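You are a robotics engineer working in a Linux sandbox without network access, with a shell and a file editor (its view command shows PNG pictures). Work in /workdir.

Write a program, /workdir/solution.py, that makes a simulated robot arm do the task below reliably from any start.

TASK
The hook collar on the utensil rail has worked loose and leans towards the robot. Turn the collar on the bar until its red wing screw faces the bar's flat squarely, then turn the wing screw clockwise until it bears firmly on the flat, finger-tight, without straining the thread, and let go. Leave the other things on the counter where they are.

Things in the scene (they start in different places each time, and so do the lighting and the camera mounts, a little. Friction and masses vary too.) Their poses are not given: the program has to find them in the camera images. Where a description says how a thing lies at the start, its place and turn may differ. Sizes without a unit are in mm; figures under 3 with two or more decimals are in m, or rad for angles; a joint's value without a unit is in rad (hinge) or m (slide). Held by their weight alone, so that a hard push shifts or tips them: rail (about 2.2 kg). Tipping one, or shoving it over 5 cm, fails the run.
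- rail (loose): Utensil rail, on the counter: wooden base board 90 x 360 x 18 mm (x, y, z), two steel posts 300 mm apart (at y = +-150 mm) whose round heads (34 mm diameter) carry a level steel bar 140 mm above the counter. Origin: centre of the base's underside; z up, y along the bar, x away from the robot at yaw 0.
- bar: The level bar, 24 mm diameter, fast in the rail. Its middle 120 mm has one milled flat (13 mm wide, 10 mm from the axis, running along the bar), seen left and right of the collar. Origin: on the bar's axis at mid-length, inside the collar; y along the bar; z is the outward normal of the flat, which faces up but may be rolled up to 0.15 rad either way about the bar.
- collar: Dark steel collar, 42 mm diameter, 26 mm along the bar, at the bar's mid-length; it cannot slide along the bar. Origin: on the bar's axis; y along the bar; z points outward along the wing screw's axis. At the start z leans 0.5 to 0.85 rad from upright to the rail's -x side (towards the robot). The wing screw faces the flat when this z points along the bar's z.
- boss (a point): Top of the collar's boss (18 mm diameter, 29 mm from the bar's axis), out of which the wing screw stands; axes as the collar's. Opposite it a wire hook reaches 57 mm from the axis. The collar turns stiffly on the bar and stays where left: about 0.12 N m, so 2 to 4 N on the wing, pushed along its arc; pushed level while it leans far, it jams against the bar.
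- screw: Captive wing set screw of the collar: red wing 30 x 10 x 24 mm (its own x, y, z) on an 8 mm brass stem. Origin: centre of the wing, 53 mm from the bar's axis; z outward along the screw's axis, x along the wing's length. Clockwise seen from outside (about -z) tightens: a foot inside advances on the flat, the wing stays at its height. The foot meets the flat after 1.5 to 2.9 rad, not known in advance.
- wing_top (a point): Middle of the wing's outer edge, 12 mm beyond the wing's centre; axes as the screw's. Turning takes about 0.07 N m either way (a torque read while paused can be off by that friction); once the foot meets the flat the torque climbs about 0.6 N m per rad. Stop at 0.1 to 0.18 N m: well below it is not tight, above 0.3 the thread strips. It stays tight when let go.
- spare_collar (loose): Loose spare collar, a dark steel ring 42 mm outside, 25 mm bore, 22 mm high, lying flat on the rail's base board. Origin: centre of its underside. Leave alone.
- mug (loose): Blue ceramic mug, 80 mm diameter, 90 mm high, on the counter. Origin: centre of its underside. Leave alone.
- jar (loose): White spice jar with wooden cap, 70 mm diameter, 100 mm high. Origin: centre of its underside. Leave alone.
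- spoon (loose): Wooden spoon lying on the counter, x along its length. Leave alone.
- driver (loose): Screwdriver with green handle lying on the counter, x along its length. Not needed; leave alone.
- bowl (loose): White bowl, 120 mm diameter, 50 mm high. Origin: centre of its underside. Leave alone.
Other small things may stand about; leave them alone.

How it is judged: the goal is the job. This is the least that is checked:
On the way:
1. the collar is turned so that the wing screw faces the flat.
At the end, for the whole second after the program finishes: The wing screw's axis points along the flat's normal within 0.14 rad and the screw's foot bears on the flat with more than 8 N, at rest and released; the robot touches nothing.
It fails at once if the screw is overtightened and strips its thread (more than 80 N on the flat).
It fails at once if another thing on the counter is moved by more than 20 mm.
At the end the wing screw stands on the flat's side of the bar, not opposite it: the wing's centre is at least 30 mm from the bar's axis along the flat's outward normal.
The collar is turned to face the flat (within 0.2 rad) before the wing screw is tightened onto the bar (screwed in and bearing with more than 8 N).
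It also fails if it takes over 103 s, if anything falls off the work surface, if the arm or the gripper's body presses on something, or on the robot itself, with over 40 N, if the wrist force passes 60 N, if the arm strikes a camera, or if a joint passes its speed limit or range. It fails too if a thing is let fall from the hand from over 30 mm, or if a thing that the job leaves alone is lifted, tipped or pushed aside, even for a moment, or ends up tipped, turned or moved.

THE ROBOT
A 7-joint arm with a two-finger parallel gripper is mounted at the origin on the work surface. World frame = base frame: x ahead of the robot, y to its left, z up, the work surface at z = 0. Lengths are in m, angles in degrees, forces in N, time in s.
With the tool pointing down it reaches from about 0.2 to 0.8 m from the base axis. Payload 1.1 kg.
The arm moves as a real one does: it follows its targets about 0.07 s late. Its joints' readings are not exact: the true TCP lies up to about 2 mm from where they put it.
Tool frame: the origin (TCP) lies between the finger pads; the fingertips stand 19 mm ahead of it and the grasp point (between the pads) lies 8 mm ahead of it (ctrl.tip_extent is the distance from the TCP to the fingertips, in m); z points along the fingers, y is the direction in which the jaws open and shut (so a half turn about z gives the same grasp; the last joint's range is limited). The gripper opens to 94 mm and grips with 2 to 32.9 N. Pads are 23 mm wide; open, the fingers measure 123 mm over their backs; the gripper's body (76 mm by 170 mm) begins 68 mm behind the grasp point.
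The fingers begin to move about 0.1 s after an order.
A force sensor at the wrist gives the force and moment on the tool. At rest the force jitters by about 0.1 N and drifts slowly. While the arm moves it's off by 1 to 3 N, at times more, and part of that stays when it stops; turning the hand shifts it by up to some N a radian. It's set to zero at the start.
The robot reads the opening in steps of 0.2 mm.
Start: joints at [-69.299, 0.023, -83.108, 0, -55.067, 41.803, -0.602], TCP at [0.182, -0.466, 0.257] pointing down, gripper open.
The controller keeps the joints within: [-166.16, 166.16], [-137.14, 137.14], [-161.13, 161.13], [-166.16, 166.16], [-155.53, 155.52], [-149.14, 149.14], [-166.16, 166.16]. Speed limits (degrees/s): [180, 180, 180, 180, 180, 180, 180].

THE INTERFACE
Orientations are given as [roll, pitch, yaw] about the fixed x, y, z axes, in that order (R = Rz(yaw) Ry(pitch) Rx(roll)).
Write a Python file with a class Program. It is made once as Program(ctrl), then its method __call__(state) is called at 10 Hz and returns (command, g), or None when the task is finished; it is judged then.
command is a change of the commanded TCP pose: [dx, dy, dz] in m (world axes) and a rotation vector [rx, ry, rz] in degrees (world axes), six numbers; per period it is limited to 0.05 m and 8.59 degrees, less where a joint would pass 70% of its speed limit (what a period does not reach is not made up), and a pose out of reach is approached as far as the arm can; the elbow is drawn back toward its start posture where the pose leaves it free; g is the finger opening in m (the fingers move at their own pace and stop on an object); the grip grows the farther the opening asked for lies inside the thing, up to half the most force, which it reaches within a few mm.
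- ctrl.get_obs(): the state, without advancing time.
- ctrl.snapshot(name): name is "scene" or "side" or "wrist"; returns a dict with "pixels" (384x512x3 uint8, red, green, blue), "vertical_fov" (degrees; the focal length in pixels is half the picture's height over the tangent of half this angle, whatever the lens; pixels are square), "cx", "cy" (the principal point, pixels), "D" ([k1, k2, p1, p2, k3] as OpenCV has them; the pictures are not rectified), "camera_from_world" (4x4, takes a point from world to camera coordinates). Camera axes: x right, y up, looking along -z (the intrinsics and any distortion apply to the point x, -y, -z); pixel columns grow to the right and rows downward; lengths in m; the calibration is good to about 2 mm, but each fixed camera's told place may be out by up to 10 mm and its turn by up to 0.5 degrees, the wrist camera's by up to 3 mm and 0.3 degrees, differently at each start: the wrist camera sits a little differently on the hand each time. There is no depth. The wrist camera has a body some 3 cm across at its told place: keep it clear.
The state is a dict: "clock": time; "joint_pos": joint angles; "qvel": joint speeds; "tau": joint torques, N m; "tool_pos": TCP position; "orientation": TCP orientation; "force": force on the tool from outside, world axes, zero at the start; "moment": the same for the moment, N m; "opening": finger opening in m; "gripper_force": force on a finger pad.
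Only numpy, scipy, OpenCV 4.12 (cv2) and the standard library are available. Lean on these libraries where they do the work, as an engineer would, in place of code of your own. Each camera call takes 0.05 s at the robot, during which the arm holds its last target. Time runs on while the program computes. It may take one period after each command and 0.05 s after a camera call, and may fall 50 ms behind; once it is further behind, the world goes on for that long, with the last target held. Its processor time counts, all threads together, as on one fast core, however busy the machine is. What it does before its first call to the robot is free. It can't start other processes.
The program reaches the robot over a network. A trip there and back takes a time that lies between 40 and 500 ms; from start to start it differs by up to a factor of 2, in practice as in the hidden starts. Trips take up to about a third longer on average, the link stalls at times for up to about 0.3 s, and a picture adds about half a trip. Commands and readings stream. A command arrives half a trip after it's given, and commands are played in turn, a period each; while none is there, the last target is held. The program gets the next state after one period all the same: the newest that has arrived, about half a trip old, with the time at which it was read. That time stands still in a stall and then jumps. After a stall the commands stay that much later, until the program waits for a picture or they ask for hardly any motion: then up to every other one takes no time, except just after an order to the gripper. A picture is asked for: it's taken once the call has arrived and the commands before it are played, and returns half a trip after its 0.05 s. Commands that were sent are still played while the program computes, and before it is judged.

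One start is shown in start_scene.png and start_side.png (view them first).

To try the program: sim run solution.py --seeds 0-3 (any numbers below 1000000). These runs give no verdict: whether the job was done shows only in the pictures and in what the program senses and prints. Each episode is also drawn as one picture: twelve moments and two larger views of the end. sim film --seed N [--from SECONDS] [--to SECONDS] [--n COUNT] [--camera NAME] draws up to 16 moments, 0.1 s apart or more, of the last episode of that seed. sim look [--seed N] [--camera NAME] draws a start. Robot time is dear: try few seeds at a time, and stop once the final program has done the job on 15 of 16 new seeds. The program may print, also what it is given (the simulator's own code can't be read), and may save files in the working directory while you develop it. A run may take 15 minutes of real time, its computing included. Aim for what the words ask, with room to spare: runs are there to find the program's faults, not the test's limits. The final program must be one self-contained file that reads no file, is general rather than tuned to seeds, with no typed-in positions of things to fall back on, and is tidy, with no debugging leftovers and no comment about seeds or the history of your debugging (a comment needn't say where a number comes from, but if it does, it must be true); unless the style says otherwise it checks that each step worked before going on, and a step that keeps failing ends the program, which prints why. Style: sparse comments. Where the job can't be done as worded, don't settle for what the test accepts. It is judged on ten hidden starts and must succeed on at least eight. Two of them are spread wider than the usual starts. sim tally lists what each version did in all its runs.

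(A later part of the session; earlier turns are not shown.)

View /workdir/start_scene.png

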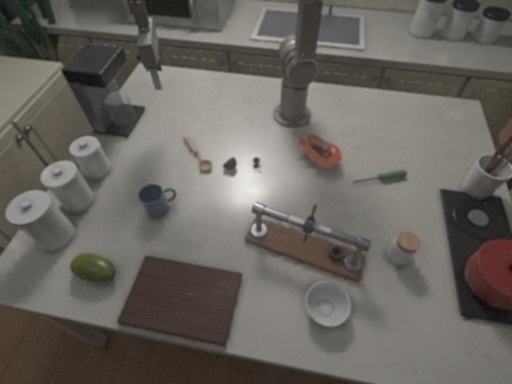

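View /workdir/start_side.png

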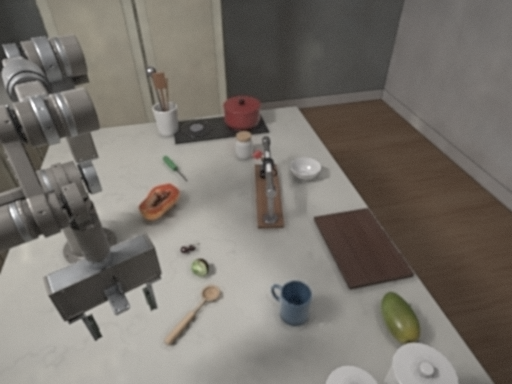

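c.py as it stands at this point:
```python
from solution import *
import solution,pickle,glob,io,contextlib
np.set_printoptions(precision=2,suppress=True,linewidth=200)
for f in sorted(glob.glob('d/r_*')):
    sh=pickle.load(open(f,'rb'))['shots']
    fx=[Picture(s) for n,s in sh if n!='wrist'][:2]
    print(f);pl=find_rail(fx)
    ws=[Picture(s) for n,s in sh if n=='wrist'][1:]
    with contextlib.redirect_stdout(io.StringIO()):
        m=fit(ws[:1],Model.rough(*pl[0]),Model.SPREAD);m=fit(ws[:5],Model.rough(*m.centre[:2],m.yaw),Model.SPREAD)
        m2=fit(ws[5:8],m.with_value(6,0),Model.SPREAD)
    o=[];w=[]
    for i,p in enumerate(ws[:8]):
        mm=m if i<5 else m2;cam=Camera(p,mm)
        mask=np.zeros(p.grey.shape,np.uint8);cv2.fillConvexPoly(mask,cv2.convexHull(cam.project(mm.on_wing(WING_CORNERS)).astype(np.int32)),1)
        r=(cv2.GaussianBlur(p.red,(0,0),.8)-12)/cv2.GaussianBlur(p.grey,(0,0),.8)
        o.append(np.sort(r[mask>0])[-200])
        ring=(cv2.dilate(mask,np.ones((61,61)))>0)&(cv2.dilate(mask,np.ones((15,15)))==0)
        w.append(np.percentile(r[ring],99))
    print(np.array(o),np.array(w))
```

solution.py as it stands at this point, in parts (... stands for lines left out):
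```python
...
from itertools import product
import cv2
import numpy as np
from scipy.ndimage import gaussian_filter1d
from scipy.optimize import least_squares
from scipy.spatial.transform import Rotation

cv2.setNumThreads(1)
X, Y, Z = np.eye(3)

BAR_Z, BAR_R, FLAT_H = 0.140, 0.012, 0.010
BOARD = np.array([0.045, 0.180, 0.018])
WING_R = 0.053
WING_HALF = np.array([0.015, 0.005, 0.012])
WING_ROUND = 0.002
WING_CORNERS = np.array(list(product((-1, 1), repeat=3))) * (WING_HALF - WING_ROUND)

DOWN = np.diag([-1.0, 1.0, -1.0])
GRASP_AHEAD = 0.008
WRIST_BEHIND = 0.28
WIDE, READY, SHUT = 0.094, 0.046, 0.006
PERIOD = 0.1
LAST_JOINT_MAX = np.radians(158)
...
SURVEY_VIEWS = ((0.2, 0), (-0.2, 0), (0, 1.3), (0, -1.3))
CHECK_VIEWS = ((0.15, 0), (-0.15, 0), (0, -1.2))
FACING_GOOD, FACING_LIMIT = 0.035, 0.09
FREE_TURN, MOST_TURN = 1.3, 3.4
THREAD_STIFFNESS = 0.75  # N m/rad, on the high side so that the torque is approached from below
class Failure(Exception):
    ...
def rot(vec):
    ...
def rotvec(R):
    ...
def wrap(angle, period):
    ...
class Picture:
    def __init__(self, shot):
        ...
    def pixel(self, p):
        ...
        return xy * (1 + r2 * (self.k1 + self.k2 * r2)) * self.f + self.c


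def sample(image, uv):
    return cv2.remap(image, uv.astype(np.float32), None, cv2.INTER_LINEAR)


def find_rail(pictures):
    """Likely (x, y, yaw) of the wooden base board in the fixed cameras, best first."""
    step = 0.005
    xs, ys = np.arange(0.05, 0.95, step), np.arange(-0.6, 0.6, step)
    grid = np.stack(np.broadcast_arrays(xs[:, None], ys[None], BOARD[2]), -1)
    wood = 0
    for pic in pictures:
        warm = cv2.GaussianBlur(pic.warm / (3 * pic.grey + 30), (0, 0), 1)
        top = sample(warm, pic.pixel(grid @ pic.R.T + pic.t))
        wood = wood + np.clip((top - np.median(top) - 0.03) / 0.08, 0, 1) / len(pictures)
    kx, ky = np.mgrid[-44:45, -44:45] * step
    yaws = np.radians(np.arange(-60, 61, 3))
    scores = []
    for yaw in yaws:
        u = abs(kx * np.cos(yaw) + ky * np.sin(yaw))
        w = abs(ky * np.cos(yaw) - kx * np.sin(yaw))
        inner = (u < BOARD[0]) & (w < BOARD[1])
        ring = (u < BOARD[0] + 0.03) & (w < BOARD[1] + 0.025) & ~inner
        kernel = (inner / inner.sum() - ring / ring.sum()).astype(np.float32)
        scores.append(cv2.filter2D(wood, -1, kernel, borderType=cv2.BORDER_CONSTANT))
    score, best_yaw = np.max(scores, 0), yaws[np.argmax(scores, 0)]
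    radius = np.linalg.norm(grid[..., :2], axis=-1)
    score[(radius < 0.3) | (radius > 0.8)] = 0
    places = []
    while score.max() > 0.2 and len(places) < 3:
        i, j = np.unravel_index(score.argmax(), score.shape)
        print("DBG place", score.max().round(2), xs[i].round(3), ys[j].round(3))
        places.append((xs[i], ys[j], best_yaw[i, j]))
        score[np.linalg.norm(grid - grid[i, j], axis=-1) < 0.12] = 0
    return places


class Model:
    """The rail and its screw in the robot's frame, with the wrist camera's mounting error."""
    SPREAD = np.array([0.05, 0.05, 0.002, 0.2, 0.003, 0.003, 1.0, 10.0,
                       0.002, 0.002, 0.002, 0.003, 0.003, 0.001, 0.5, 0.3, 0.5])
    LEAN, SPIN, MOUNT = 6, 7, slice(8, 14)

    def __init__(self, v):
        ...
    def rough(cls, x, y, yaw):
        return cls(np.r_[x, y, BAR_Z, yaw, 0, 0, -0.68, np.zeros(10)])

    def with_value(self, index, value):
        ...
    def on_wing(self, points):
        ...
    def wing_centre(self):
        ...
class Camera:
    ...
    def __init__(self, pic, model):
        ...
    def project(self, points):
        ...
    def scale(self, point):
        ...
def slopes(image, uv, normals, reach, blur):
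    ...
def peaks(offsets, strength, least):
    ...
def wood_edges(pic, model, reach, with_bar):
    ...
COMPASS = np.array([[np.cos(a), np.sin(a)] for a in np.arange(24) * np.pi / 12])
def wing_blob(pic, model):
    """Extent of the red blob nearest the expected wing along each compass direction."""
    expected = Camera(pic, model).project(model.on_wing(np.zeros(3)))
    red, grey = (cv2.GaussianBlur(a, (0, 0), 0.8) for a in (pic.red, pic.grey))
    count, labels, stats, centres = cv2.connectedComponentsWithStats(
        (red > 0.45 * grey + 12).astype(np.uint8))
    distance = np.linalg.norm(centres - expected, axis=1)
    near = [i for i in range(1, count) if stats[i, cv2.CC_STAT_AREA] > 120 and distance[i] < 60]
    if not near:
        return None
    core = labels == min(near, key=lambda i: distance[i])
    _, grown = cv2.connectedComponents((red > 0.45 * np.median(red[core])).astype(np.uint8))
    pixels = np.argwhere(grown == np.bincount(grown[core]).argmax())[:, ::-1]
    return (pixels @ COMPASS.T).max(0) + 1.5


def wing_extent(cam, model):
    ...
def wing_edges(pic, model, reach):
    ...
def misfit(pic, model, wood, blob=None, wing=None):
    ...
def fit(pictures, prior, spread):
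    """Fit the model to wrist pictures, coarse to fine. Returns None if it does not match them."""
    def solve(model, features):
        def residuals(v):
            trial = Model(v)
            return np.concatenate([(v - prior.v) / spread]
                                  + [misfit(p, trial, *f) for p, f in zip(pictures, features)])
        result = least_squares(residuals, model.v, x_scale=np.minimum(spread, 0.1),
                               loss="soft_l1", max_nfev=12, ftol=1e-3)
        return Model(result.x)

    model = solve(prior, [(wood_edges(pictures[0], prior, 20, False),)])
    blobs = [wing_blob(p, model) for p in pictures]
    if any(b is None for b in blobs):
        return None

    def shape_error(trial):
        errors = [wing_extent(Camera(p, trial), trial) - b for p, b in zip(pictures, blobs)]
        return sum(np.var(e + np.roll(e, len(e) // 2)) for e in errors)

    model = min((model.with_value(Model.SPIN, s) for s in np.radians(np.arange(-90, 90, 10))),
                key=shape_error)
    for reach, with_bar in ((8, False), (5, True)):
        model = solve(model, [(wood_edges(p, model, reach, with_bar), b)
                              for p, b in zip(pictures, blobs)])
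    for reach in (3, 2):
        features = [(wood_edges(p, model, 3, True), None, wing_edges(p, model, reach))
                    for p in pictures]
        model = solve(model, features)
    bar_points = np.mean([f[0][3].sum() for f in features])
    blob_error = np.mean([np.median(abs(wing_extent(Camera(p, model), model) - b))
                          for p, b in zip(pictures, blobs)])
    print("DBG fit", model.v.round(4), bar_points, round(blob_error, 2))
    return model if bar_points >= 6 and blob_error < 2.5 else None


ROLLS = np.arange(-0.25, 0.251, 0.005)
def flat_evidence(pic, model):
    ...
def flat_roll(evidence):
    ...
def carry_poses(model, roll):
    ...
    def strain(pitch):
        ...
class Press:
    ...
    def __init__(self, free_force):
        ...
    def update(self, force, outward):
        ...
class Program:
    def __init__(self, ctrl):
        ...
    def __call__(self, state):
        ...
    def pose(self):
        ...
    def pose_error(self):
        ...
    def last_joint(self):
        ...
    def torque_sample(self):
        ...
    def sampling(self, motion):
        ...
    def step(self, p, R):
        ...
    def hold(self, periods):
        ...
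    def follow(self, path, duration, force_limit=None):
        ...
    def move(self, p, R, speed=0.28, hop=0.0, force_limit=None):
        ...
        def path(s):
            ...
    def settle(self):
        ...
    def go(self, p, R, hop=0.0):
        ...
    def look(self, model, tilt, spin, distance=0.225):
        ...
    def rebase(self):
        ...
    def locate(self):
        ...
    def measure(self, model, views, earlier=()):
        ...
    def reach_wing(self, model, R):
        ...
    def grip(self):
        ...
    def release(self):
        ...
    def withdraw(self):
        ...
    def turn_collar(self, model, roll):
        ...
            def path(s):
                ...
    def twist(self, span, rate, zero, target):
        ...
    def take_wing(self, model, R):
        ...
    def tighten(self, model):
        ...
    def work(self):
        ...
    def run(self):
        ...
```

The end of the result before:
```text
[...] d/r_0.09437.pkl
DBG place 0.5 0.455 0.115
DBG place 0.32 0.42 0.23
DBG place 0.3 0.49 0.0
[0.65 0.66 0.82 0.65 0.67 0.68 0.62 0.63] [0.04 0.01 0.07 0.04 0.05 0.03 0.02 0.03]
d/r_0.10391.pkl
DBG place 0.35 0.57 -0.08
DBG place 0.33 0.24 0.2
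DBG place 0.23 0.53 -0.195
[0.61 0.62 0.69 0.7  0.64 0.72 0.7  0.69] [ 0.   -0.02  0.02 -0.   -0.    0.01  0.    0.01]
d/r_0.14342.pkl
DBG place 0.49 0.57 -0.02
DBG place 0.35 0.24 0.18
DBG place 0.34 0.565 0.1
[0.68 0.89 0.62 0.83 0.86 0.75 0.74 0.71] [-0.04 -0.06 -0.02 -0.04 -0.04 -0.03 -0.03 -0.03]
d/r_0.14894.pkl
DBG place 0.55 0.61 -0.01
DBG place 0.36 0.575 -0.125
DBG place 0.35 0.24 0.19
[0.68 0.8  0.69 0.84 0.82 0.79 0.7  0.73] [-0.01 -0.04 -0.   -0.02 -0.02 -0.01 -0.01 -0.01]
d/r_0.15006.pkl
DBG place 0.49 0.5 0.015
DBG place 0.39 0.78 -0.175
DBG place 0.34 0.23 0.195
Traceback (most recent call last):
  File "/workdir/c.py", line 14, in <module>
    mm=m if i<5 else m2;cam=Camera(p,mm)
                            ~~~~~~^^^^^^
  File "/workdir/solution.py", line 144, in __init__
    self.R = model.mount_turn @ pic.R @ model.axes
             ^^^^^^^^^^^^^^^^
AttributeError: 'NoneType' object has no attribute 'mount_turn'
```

```bash
cd /workdir; cat > c2.py <<'E'
from solution import *
import solution,pickle,glob,io,contextlib
np.set_printoptions(precision=3,suppress=True,linewidth=200)
step=.005
xs, ys = np.arange(0.05, 0.95, step), np.arange(-0.6, 0.6, step)
rows=[]
for f in sorted(glob.glob('d/r_*'))[1:]:
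    sh=pickle.load(open(f,'rb'))['shots']
    row=[]
    for n,s in sh:
        if n=='wrist':continue
        pic=Picture(s)
        grid = np.stack(np.broadcast_arrays(xs[:, None], ys[None], BOARD[2]), -1)
        row.append(sample(np.ascontiguousarray(s['pixels'][...,::-1]),pic.pixel(grid @ pic.R.T + pic.t)))
        warm = cv2.GaussianBlur(pic.warm / (3 * pic.grey + 30), (0, 0), 1)
        top = sample(warm, pic.pixel(grid @ pic.R.T + pic.t))
        row.append(cv2.applyColorMap(np.clip((top-np.median(top))/0.2*255,0,255).astype(np.uint8),cv2.COLORMAP_TURBO))
        grid[...,2]=.181
        red=cv2.GaussianBlur(pic.red/(pic.grey+20),(0,0),1)
        top = sample(red, pic.pixel(grid @ pic.R.T + pic.t))
        row.append(cv2.applyColorMap(np.clip((top-np.median(top))/0.5*255,0,255).astype(np.uint8),cv2.COLORMAP_TURBO))
    rows.append(np.hstack(row))
cv2.imwrite('m.png',cv2.resize(np.vstack(rows),None,fx=1.3,fy=1.3))
sh=pickle.load(open('d/r_0.15006.pkl','rb'))['shots']
ws=[Picture(s) for n,s in sh if n=='wrist'][1:]
m=fit(ws[:5],Model.rough(.5,.025,-.17),Model.SPREAD)
for l in (0,-0.1,-0.4):print(fit(ws[5:8],m.with_value(6,l),Model.SPREAD))
E
python3 c2.py
```

View /workdir/m.png

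```text
DBG fit [ 0.502  0.026  0.141 -0.174 -0.002  0.002 -0.637 -0.203  0.001 -0.003  0.004  0.003  0.001  0.    -0.714 -0.061 -0.696] 20.8 1.05
DBG fit [ 0.495  0.029  0.14  -0.176 -0.002 -0.057  0.022 -0.196  0.001 -0.002  0.003  0.006  0.002 -0.    -0.057 -0.294 -0.372] 0.6666666666666666 0.9
None
DBG fit [ 0.503  0.027  0.141 -0.176 -0.003  0.003 -0.183 -0.196  0.001 -0.003  0.004  0.003 -0.     0.     0.112 -0.191 -0.518] 20.333333333333332 0.68
<solution.Model object at 0x7efcb21bd4f0>
DBG fit [ 0.503  0.027  0.141 -0.176 -0.003  0.003 -0.183 -0.196  0.001 -0.003  0.004  0.003  0.     0.     0.113 -0.189 -0.527] 20.333333333333332 0.67
<solution.Model object at 0x7efcb21bd860>
```

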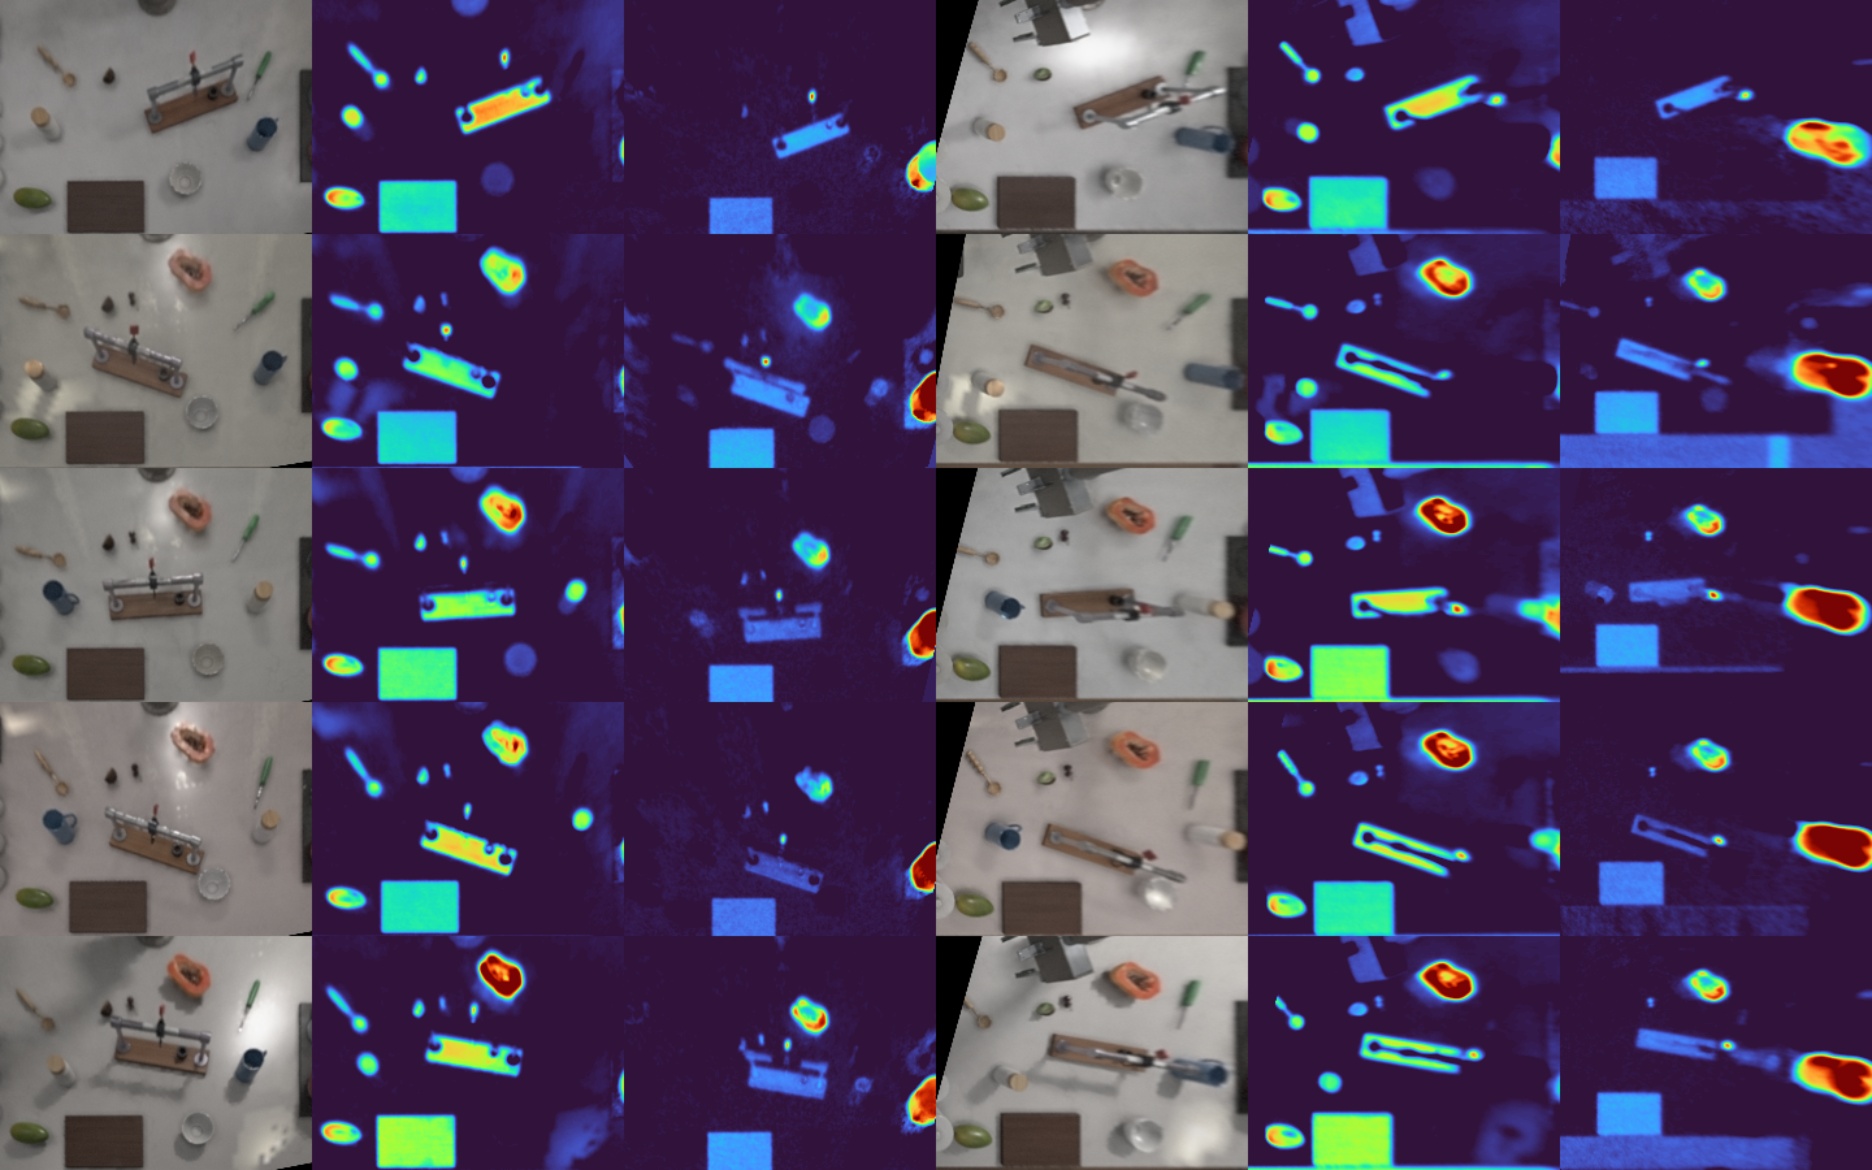

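```bash
cd /workdir; python3 - <<'E'
s=open('solution.py').read()
def rep(a,b):
    global s
    assert a in s,a
    s=s.replace(a,b)
def between(a,b,new):
    global s
    i=s.index(a);j=s.index(b,i);s=s[:i]+new+s[j:]
between('def find_rail','    radius = np','''def find_rail(pictures):
    """Likely (x, y, yaw) of the rail, best first: a wooden board with a red speck above it."""
    step = 0.005
    xs, ys = np.arange(0.05, 0.95, step), np.arange(-0.6, 0.6, step)
    grid = np.stack(np.broadcast_arrays(xs[:, None], ys[None], 0.0), -1)

    def from_above(pic, image, height):
        points = (grid + height * Z) @ pic.R.T + pic.t
        return sample(cv2.GaussianBlur(image, (0, 0), 1), pic.pixel(points))

    wood, speck = [], []
    for pic in pictures:
        warm = from_above(pic, pic.warm / (3 * pic.grey + 30), BOARD[2])
        wood.append(np.clip((warm - np.median(warm) - 0.03) / 0.08, 0, 1))
        red = from_above(pic, pic.red / (pic.grey + 20), BAR_Z + WING_R * np.cos(USUAL_LEAN))
        red = cv2.morphologyEx(red, cv2.MORPH_TOPHAT, np.ones((9, 9)))
        speck.append(cv2.dilate(np.clip(red / 0.2, 0, 1), np.ones((7, 7))))
    wood, speck = np.mean(wood, 0), np.sqrt(np.prod(speck, 0))

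    kx, ky = np.mgrid[-44:45, -44:45] * step
    yaws = np.radians(np.arange(-60, 61, 3))
    scores = []
    for yaw in yaws:
        u = abs(kx * np.cos(yaw) + ky * np.sin(yaw))
        w = abs(ky * np.cos(yaw) - kx * np.sin(yaw))
        inner = (u < BOARD[0]) & (w < BOARD[1])
        ring = (u < BOARD[0] + 0.03) & (w < BOARD[1] + 0.025) & ~inner
        kernel = (inner / inner.sum() - ring / ring.sum()).astype(np.float32)
        board = cv2.filter2D(wood, -1, kernel, borderType=cv2.BORDER_CONSTANT)
        wing = WING_R * np.sin(USUAL_LEAN) * np.array([np.cos(yaw), np.sin(yaw)])
        scores.append(board * (1 + np.roll(speck, np.rint(-wing / step).astype(int), (0, 1))))
    score, best_yaw = np.max(scores, 0), yaws[np.argmax(scores, 0)]
''')
rep("WING_R = 0.053\n","WING_R = 0.053\nUSUAL_LEAN = -0.68\nLEANS = np.arange(-1.1, 0.4, 0.05)\n")
rep("0, 0, -0.68, np","0, 0, USUAL_LEAN, np")
rep('''    """Extent of the red blob nearest the expected wing along each compass direction."""
    expected = Camera(pic, model).project(model.on_wing(np.zeros(3)))
''','''    """Extent, along each compass direction, of the red blob that lies on the wing's arc."""
    arc = Camera(pic, model).project(WING_R * np.c_[np.sin(LEANS), 0 * LEANS, np.cos(LEANS)])
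''')
rep("red > 0.45 * grey + 12","red > 0.35 * grey + 12")
rep("distance = np.linalg.norm(centres - expected, axis=1)","distance = np.linalg.norm(centres[:, None] - arc, axis=2).min(1)")
rep("distance[i] < 60","distance[i] < 25")
between('            return np.concatenate([(v - prior.v)','    model = solve(prior','''            errors = np.concatenate([misfit(p, trial, *f) for p, f in zip(pictures, features)])
            return np.r_[(v - prior.v) / spread, errors * np.sqrt(2 / (1 + np.hypot(1, errors)))]
        result = least_squares(residuals, model.v, x_scale=np.minimum(spread, 0.1),
                               max_nfev=12, ftol=1e-3)
        return Model(result.x)

''')
between('    def shape_error','    for reach, with_bar','''    def blob_errors(trial):
        return np.array([wing_extent(Camera(p, trial), trial) - b for p, b in zip(pictures, blobs)])

    def shape_error(trial):
        errors = blob_errors(trial)
        return np.var(errors + np.roll(errors, len(COMPASS) // 2, axis=1), axis=1).sum()

    model = min((model.with_value(Model.LEAN, a) for a in LEANS),
                key=lambda trial: np.square(blob_errors(trial)).sum())
    model = min((model.with_value(Model.SPIN, a) for a in np.radians(np.arange(-90, 90, 10))),
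                key=shape_error)
''')
between('    blob_error = np.mean','    print("DBG fit"','''    blob_error = np.median(abs(blob_errors(model)))
''')
open('solution.py','w').write(s)
E
cat > c.py <<'E'
from solution import *
import solution,pickle,glob,io,contextlib,time
np.set_printoptions(precision=4,suppress=True,linewidth=200)
rng=np.random.default_rng(0)
for f in sorted(glob.glob('d/r_*'))[1:]:
    sh=pickle.load(open(f,'rb'))['shots']
    fx=[Picture(s) for n,s in sh if n!='wrist'][:2]
    print(f);pl=find_rail(fx)
    ws=[Picture(s) for n,s in sh if n=='wrist'][1:]
    t=time.time();m1=fit(ws[:1],Model.rough(*pl[0]),Model.SPREAD);m=fit(ws[:5],Model.rough(*m1.centre[:2],m1.yaw),Model.SPREAD)
    sp=Model.SPREAD.copy();sp[Model.MOUNT]*=.2
    m2=fit(ws[5:8],m,sp);print(time.time()-t)
    ok=[]
    with contextlib.redirect_stdout(io.StringIO()):
        for k in range(14):
            a=rng.uniform(0,6.3);d=np.r_[0.025*np.cos(a),0.025*np.sin(a),rng.uniform(-.08,.08)]
            r=fit(ws[:1],Model.rough(*(np.r_[m1.centre[:2],m1.yaw]+d)),Model.SPREAD)
            ok.append(None if r is None else round(1000*np.linalg.norm(r.centre-m1.centre),1).item())
    print(ok)
E
python3 c.py
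```

```text
d/r_0.09437.pkl
DBG place 1.0 0.455 0.115
DBG place 0.33 0.42 0.23
DBG place 0.31 0.49 0.0
DBG fit [ 0.4402  0.135   0.139   0.3612 -0.0011  0.0005 -0.648  -0.7159 -0.     -0.0002  0.001  -0.0005  0.0011  0.     -0.7183 -0.335  -0.3128] 30.0 0.45
DBG fit [ 0.4421  0.1333  0.1409  0.3601 -0.002  -0.0016 -0.6417 -0.726  -0.0018  0.0004  0.0014 -0.002  -0.0001 -0.0008 -0.943  -0.2314 -0.7124] 21.8 0.64
DBG fit [ 0.4406  0.1322  0.1406  0.3607 -0.0025 -0.0011 -0.049  -0.7369 -0.0018  0.0002  0.0015 -0.002  -0.0002 -0.0008 -0.0925 -0.2541 -0.6599] 20.333333333333332 0.76
0.703369140625
[0.1, 0.1, 0.0, 0.1, 0.1, 0.0, 0.0, 0.0, 0.0, None, 0.1, 0.0, 0.0, 0.0]
d/r_0.10391.pkl
DBG place 0.69 0.57 -0.08
DBG place 0.34 0.235 0.195
DBG place 0.25 0.535 -0.195
DBG fit [ 0.5814 -0.0651  0.1378 -0.3318 -0.0012  0.0013 -0.6342 -0.678  -0.     -0.0006  0.0022 -0.0014  0.0012  0.     -0.7981 -0.0754 -0.3324] 29.0 0.5
DBG fit [ 0.5802 -0.0649  0.1419 -0.3324 -0.0016  0.0009 -0.6317 -0.6815 -0.     -0.0022  0.0049 -0.0006  0.0011 -0.0005 -0.9406 -0.0263 -0.6938] 21.4 0.6
DBG fit [ 0.5802 -0.0651  0.1411 -0.3321 -0.0013  0.0014  0.0227 -0.6762 -0.0001 -0.0023  0.005  -0.0005  0.0009 -0.0005 -0.0959 -0.1627 -0.5388] 19.666666666666668 0.55
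0.7512459754943848
[0.0, 0.0, 0.1, 0.0, 0.0, 0.1, 0.0, 0.0, 0.1, 0.1, 0.1, 0.0, 0.1, 0.1]
d/r_0.14342.pkl
DBG place 0.99 0.57 -0.02
DBG place 0.36 0.24 0.18
DBG place 0.36 0.565 0.1
DBG fit [ 0.5674 -0.0041  0.139   0.0653 -0.0006  0.0014 -0.6643 -0.2772 -0.     -0.0002  0.0009 -0.0014  0.0006  0.     -0.4372 -0.2604 -0.3161] 28.0 0.22
DBG fit [ 0.5668 -0.0041  0.1409  0.0662 -0.0027  0.0009 -0.6567 -0.2891  0.0008 -0.001   0.0019 -0.0006 -0.0023 -0.0003 -0.6324 -0.2155 -0.5255] 21.0 0.45
DBG fit [ 0.5673 -0.0043  0.1405  0.0667 -0.0039  0.002  -0.1241 -0.2857  0.0007 -0.0009  0.0018 -0.0006 -0.0024 -0.0003 -0.0039 -0.2855 -0.5707] 20.333333333333332 0.57
0.6927683353424072
[0.1, 0.1, 0.1, 0.1, 0.1, 0.1, 0.1, 0.0, 0.1, 0.1, 0.0, 0.0, 0.0, 0.1]
d/r_0.14894.pkl
DBG place 1.1 0.61 -0.01
DBG place 0.39 0.575 -0.125
DBG place 0.35 0.245 0.2
DBG fit [ 0.6064 -0.0092  0.139  -0.3286 -0.0021  0.     -0.7503  0.0459  0.     -0.0003  0.001  -0.0001  0.002   0.0001 -0.9112 -0.2093 -0.3838] 31.0 0.58
DBG fit [ 0.6085 -0.0088  0.1414 -0.3299 -0.0006  0.0008 -0.7483  0.0636  0.0002  0.0017  0.0033  0.0024  0.0052 -0.0001 -1.0829 -0.0439 -0.6252] 22.4 0.49
DBG fit [ 0.6094 -0.0096  0.1413 -0.3323 -0.0019  0.0016  0.0258  0.0484  0.0001  0.0015  0.0035  0.0022  0.0052 -0.0001  0.1689 -0.1176 -0.6113] 21.0 0.72
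0.7571732997894287
[0.1, 0.1, 0.0, 0.0, 0.0, 0.0, 0.0, 0.1, 0.1, 0.1, 0.0, 0.1, 0.1, 0.0]
d/r_0.15006.pkl
DBG place 0.97 0.5 0.015
DBG place 0.4 0.78 -0.175
DBG place 0.38 0.48 -0.105
DBG fit [ 0.5046  0.0242  0.1386 -0.1746 -0.0011  0.0004 -0.6327 -0.1574 -0.     -0.0004  0.0014 -0.0005  0.0011  0.     -0.592  -0.1511 -0.4494] 30.0 1.12
DBG fit [ 0.5024  0.0259  0.1413 -0.1741 -0.0019  0.0023 -0.636  -0.2026  0.0012 -0.0026  0.0034  0.0026  0.0007  0.     -0.6846 -0.0528 -0.6986] 20.8 1.0
DBG fit [ 0.5032  0.0272  0.1413 -0.1767 -0.0024  0.0031 -0.1829 -0.1951  0.0012 -0.0029  0.0035  0.0027  0.0006  0.      0.0222 -0.1295 -0.6797] 20.0 0.64
0.7289690971374512
[0.0, 0.0, 0.1, 0.0, 0.1, 0.1, 0.0, 0.1, 0.0, 0.0, 0.0, 0.0, 0.0, 0.1]
```

```bash
cd /workdir; python3 - <<'E'
s=open('solution.py').read()
a="    model = solve(prior, [(wood_edges(pictures[0], prior, 20, False),)])\n"
assert a in s
s=s.replace(a,'''    model = prior
    for reach in (28, 16):
        model = solve(model, [(wood_edges(pictures[0], model, reach, False),)])
''')
open('solution.py','w').write(s)
E
python3 c.py | grep '^\['; cat solution.py wrap.txt > dev.py; sim run dev.py --seeds 3,5,6,7 | grep -v "DBG place"
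```

```text
[0.1, 0.0, 0.1, 0.1, 0.1, 0.0, 0.0, 0.0, 0.0, 0.1, 0.0, 0.1, 0.1, 0.0]
[0.0, 0.0, 0.1, 0.0, 0.0, 0.1, 0.0, 0.0, 0.1, 0.1, 0.1, 0.0, 0.1, 0.1]
[0.1, 0.1, 0.1, 0.1, 0.1, 0.1, 0.1, 0.0, 0.1, 0.1, 0.0, 0.0, 0.0, 0.0]
[0.1, 0.1, 0.0, 0.0, 0.0, 0.0, 0.0, 0.0, 0.1, 0.0, 0.0, 0.1, 0.0, 0.1]
[0.0, 0.0, 0.0, 0.0, 0.1, 0.0, 0.0, 0.1, 0.0, 0.1, 0.0, 0.0, 0.0, 0.0]
seed 3: ran (62.48 s, 0.05 s of it while the program computed)
  peaks (forces smoothed over 0.04 s; joint_speed as a share of its limit): {'wrist_N': 12.04, 'joint_speed': 0.4}
  printed:
    DBG fit [ 0.5674 -0.0041  0.139   0.0652 -0.0005  0.0014 -0.6644 -0.2753 -0.     -0.0002  0.001  -0.0014  0.0006  0.     -0.4167 -0.2468 -0.3041] 28.0 0.22
    DBG fit [ 0.5668 -0.0041  0.141   0.0656 -0.0018  0.001  -0.6526 -0.2958  0.0005 -0.0008  0.0016 -0.0005 -0.001  -0.0003 -0.7409 -0.1975 -0.5531] 20.8 0.49
    DBG rolls [-0.13  -0.125 -0.115 -0.12  -0.12 ] 15.425
    DBG fit [ 0.5668 -0.0042  0.1407  0.0666 -0.0027  0.0012 -0.132  -0.3008  0.0005 -0.0009  0.0016 -0.0006 -0.001  -0.0003  0.0886 -0.2661 -0.5643] 18.666666666666668 0.61
    DBG rolls [-0.13  -0.125 -0.115 -0.12  -0.12  -0.145 -0.1   -0.115] 32.4833
    Collar turned to -0.012 rad from the flat's normal.
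    DBG zero [-0.002  0.001 -0.001] target 0.145 58 0.077 [0.07  0.08  0.079 0.083 0.083 0.07  0.079 0.078 0.087 0.094 0.098 0.119 0.135 0.151]
    Tightened to 0.143 N m; turning freely took 0.080 N m.
    DBG fit [ 0.567  -0.0038  0.1403  0.0648 -0.0028  0.0022 -0.1215  0.5594  0.0005 -0.0009  0.0016 -0.0006 -0.001  -0.0003  0.4137 -0.3304 -0.4971] 28.0 0.74
    DBG rolls [-0.13  -0.125 -0.115 -0.12  -0.12  -0.145 -0.1   -0.115 -0.115] 60.7417
    Done; the screw stands -0.001 rad from the flat's normal.
    LOG 0.14342
    turn_collar/follow Fz -0.4 10.7 lat 5.9 q7 2.0 10.0
    twist Fz -0.4 8.5 lat 6.3 q7 12.0 -38.0
    q [ -69.  -15. -105.   -1.  -62.   20.  -94.] [  8.  20. -62.  10. -47.  56.  87.]
    Tz end [0.134, 0.15, 0.142, 0.144, 0.006, 0.004, 0.002, -0.001]
seed 5: ran (75.59 s, 0.16 s of it while the program computed)
  peaks (forces smoothed over 0.04 s; joint_speed as a share of its limit): {'wrist_N': 13.01, 'joint_speed': 0.4}
  printed:
    DBG fit [ 0.5046  0.0241  0.1386 -0.1742 -0.001   0.0004 -0.6312 -0.1625 -0.     -0.0003  0.0013 -0.0005  0.001   0.     -0.7008 -0.1323 -0.5006] 30.0 1.16
    DBG fit [ 0.5024  0.0259  0.1411 -0.1743 -0.0022  0.0024 -0.6383 -0.2034  0.0012 -0.0025  0.0033  0.0026  0.0008 -0.     -0.7237 -0.0325 -0.6746] 20.4 0.95
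    DBG rolls [-0.13  -0.15  -0.11  -0.15  -0.155] 15.65
    DBG fit [ 0.5032  0.027   0.1412 -0.1755 -0.0024  0.0024 -0.1811 -0.2006  0.0013 -0.0026  0.0034  0.0027  0.0008 -0.      0.0277 -0.1549 -0.7109] 18.666666666666668 0.62
    DBG rolls [-0.13  -0.15  -0.11  -0.15  -0.155 -0.145 -0.12  -0.15 ] 32.0583
    Collar turned to -0.041 rad from the flat's normal.
    DBG fit [ 0.5032  0.027   0.1415 -0.1757 -0.0025  0.0026 -0.1441 -0.2019  0.0013 -0.0028  0.0036  0.0027  0.0009 -0.      0.0693 -0.0999 -0.7272] 19.0 0.69
    DBG rolls [-0.13  -0.15  -0.11  -0.15  -0.155 -0.145 -0.12  -0.15  -0.145 -0.12  -0.145] 44.8167
    Collar turned to -0.004 rad from the flat's normal.
    DBG zero [ 0.014 -0.034 -0.032] target 0.148 65 0.071 [0.068 0.083 0.077 0.078 0.066 0.052 0.066 0.071 0.08  0.104 0.119 0.131 0.155 0.167]
    Tightened to 0.161 N m; turning freely took 0.083 N m.
    DBG fit [ 0.5031  0.0272  0.1419 -0.1756 -0.0026  0.003  -0.1385  0.5325  0.0013 -0.0028  0.0036  0.0027  0.0009 -0.      0.5231 -0.0854 -0.8207] 29.0 0.62
    DBG rolls [-0.13  -0.15  -0.11  -0.15  -0.155 -0.145 -0.12  -0.15  -0.145 -0.12  -0.145 -0.135] 73.8667
    Done; the screw stands +0.002 rad from the flat's normal.
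    LOG 0.15006
    turn_collar/follow Fz 0.2 12.9 lat 6.9 q7 19.0 21.0
    twist Fz -0.1 7.2 lat 4.3 q7 26.0 -17.0
    q [ -69.  -24. -109.   -4.  -65.   26.  -79.] [ 12.  19. -65.   8. -52.  60. 101.]
    Tz end [0.123, 0.135, 0.135, 0.13, -0.02, -0.027, -0.009, -0.011]
seed 6: ran (62.26 s, 0.11 s of it while the program computed)
  peaks (forces smoothed over 0.04 s; joint_speed as a share of its limit): {'wrist_N': 12.5, 'joint_speed': 0.42}
  printed:
    DBG fit [ 0.5385 -0.0257  0.1398 -0.0989 -0.001   0.0008 -0.7241 -0.52   -0.     -0.      0.0002 -0.0008  0.0009  0.     -0.7336 -0.2934 -0.2643] 30.0 0.65
    DBG fit [ 0.5386 -0.0247  0.141  -0.0994 -0.0025  0.0003 -0.726  -0.527   0.0012 -0.0003  0.0004 -0.0014 -0.0005 -0.0003 -0.8795 -0.1702 -0.4916] 21.6 0.59
    DBG rolls [0.13  0.155 0.185 0.12  0.14 ] 14.7167
    DBG fit [ 0.5385 -0.0255  0.141  -0.0985 -0.0034 -0.0001  0.1378 -0.525   0.0013 -0.0003  0.0004 -0.0014 -0.0006 -0.0003  0.0431 -0.2709 -0.5028] 19.0 0.68
    DBG rolls [0.13  0.155 0.185 0.12  0.14  0.15  0.205 0.15 ] 33.7
    Collar turned to -0.012 rad from the flat's normal.
    DBG zero [-0.007  0.037  0.025] target 0.141 46 0.084 [0.08  0.09  0.081 0.077 0.101 0.09  0.1   0.101 0.107 0.124 0.119 0.126 0.136 0.141]
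    Tightened to 0.139 N m; turning freely took 0.076 N m.
    DBG fit [ 0.5387 -0.0256  0.1404 -0.0972 -0.003   0.0017  0.1382  0.5766  0.0013 -0.0003  0.0004 -0.0015 -0.0006 -0.0003 -0.1475 -0.3176 -0.4898] 29.0 0.71
    DBG rolls [0.13  0.155 0.185 0.12  0.14  0.15  0.205 0.15  0.15 ] 60.5583
    Done; the screw stands -0.012 rad from the flat's normal.
    LOG 0.10878
    turn_collar/follow Fz -3.4 11.2 lat 5.6 q7 18.0 30.0
    twist Fz -1.9 7.2 lat 3.2 q7 32.0 -31.0
    q [ -69.  -28. -115.   -2.  -63.   14.  -81.] [  6.  32. -50.  13. -48.  70. 107.]
    Tz end [0.161, 0.167, 0.152, 0.166, 0.02, 0.033, 0.037, 0.04]
seed 7: ran (70.65 s, 0.14 s of it while the program computed)
  peaks (forces smoothed over 0.04 s; joint_speed as a share of its limit): {'wrist_N': 8.88, 'joint_speed': 0.39}
  printed:
    DBG fit [ 0.6036  0.0166  0.139  -0.2173 -0.0012  0.0014 -0.8087  0.2838 -0.     -0.0002  0.0009 -0.0015  0.0011  0.     -0.778  -0.1667 -0.3669] 31.0 0.37
    DBG fit [ 0.6033  0.0162  0.1411 -0.2171 -0.0023  0.0018 -0.8076  0.2907 -0.0008 -0.0006  0.0024 -0.0004  0.0017 -0.0001 -0.8276 -0.132  -0.6233] 21.8 0.5
    DBG rolls [-0.08  -0.075 -0.01  -0.065 -0.06 ] 16.6
    DBG fit [ 0.6053  0.016   0.1414 -0.2179 -0.0021  0.0025 -0.0608  0.2997 -0.0008 -0.0008  0.0024 -0.0005  0.0016 -0.0001  0.0983 -0.1823 -0.6699] 18.333333333333332 0.58
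    DBG rolls [-0.08  -0.075 -0.01  -0.065 -0.06  -0.07  -0.04  -0.06 ] 35.6917
    Collar turned to -0.001 rad from the flat's normal.
    DBG zero [-0.004 -0.009 -0.008] target 0.143 94 0.074 [0.067 0.061 0.078 0.076 0.059 0.082 0.073 0.071 0.076 0.084 0.104 0.121 0.138 0.152]
    Tightened to 0.145 N m; turning freely took 0.078 N m.
    DBG fit [ 0.6053  0.0158  0.1403 -0.218  -0.0021  0.004  -0.0625  0.5394 -0.0008 -0.0008  0.0024 -0.0006  0.0016 -0.0001  0.6746 -0.36   -0.5235] 31.0 0.54
    DBG rolls [-0.08  -0.075 -0.01  -0.065 -0.06  -0.07  -0.04  -0.06  -0.05 ] 68.9
    Done; the screw stands -0.002 rad from the flat's normal.
    LOG 0.12986
    turn_collar/follow Fz -6.3 5.8 lat 5.0 q7 23.0 -2.0
    twist Fz 0.2 8.8 lat 2.9 q7 -3.0 -18.0
    q [ -69.  -23. -116.  -25.  -62.    8. -109.] [ 19.  22. -60.   3. -41.  55.  96.]
    Tz end [0.13, 0.144, 0.137, 0.141, -0.024, -0.013, -0.007, -0.009]
seed 3 drawn, picture: /workdir/pics/film_15_3.png
seed 5 drawn, picture: /workdir/pics/film_15_5.png
seed 6 drawn, picture: /workdir/pics/film_15_6.png
seed 7 drawn, picture: /workdir/pics/film_15_7.png
4 run
```

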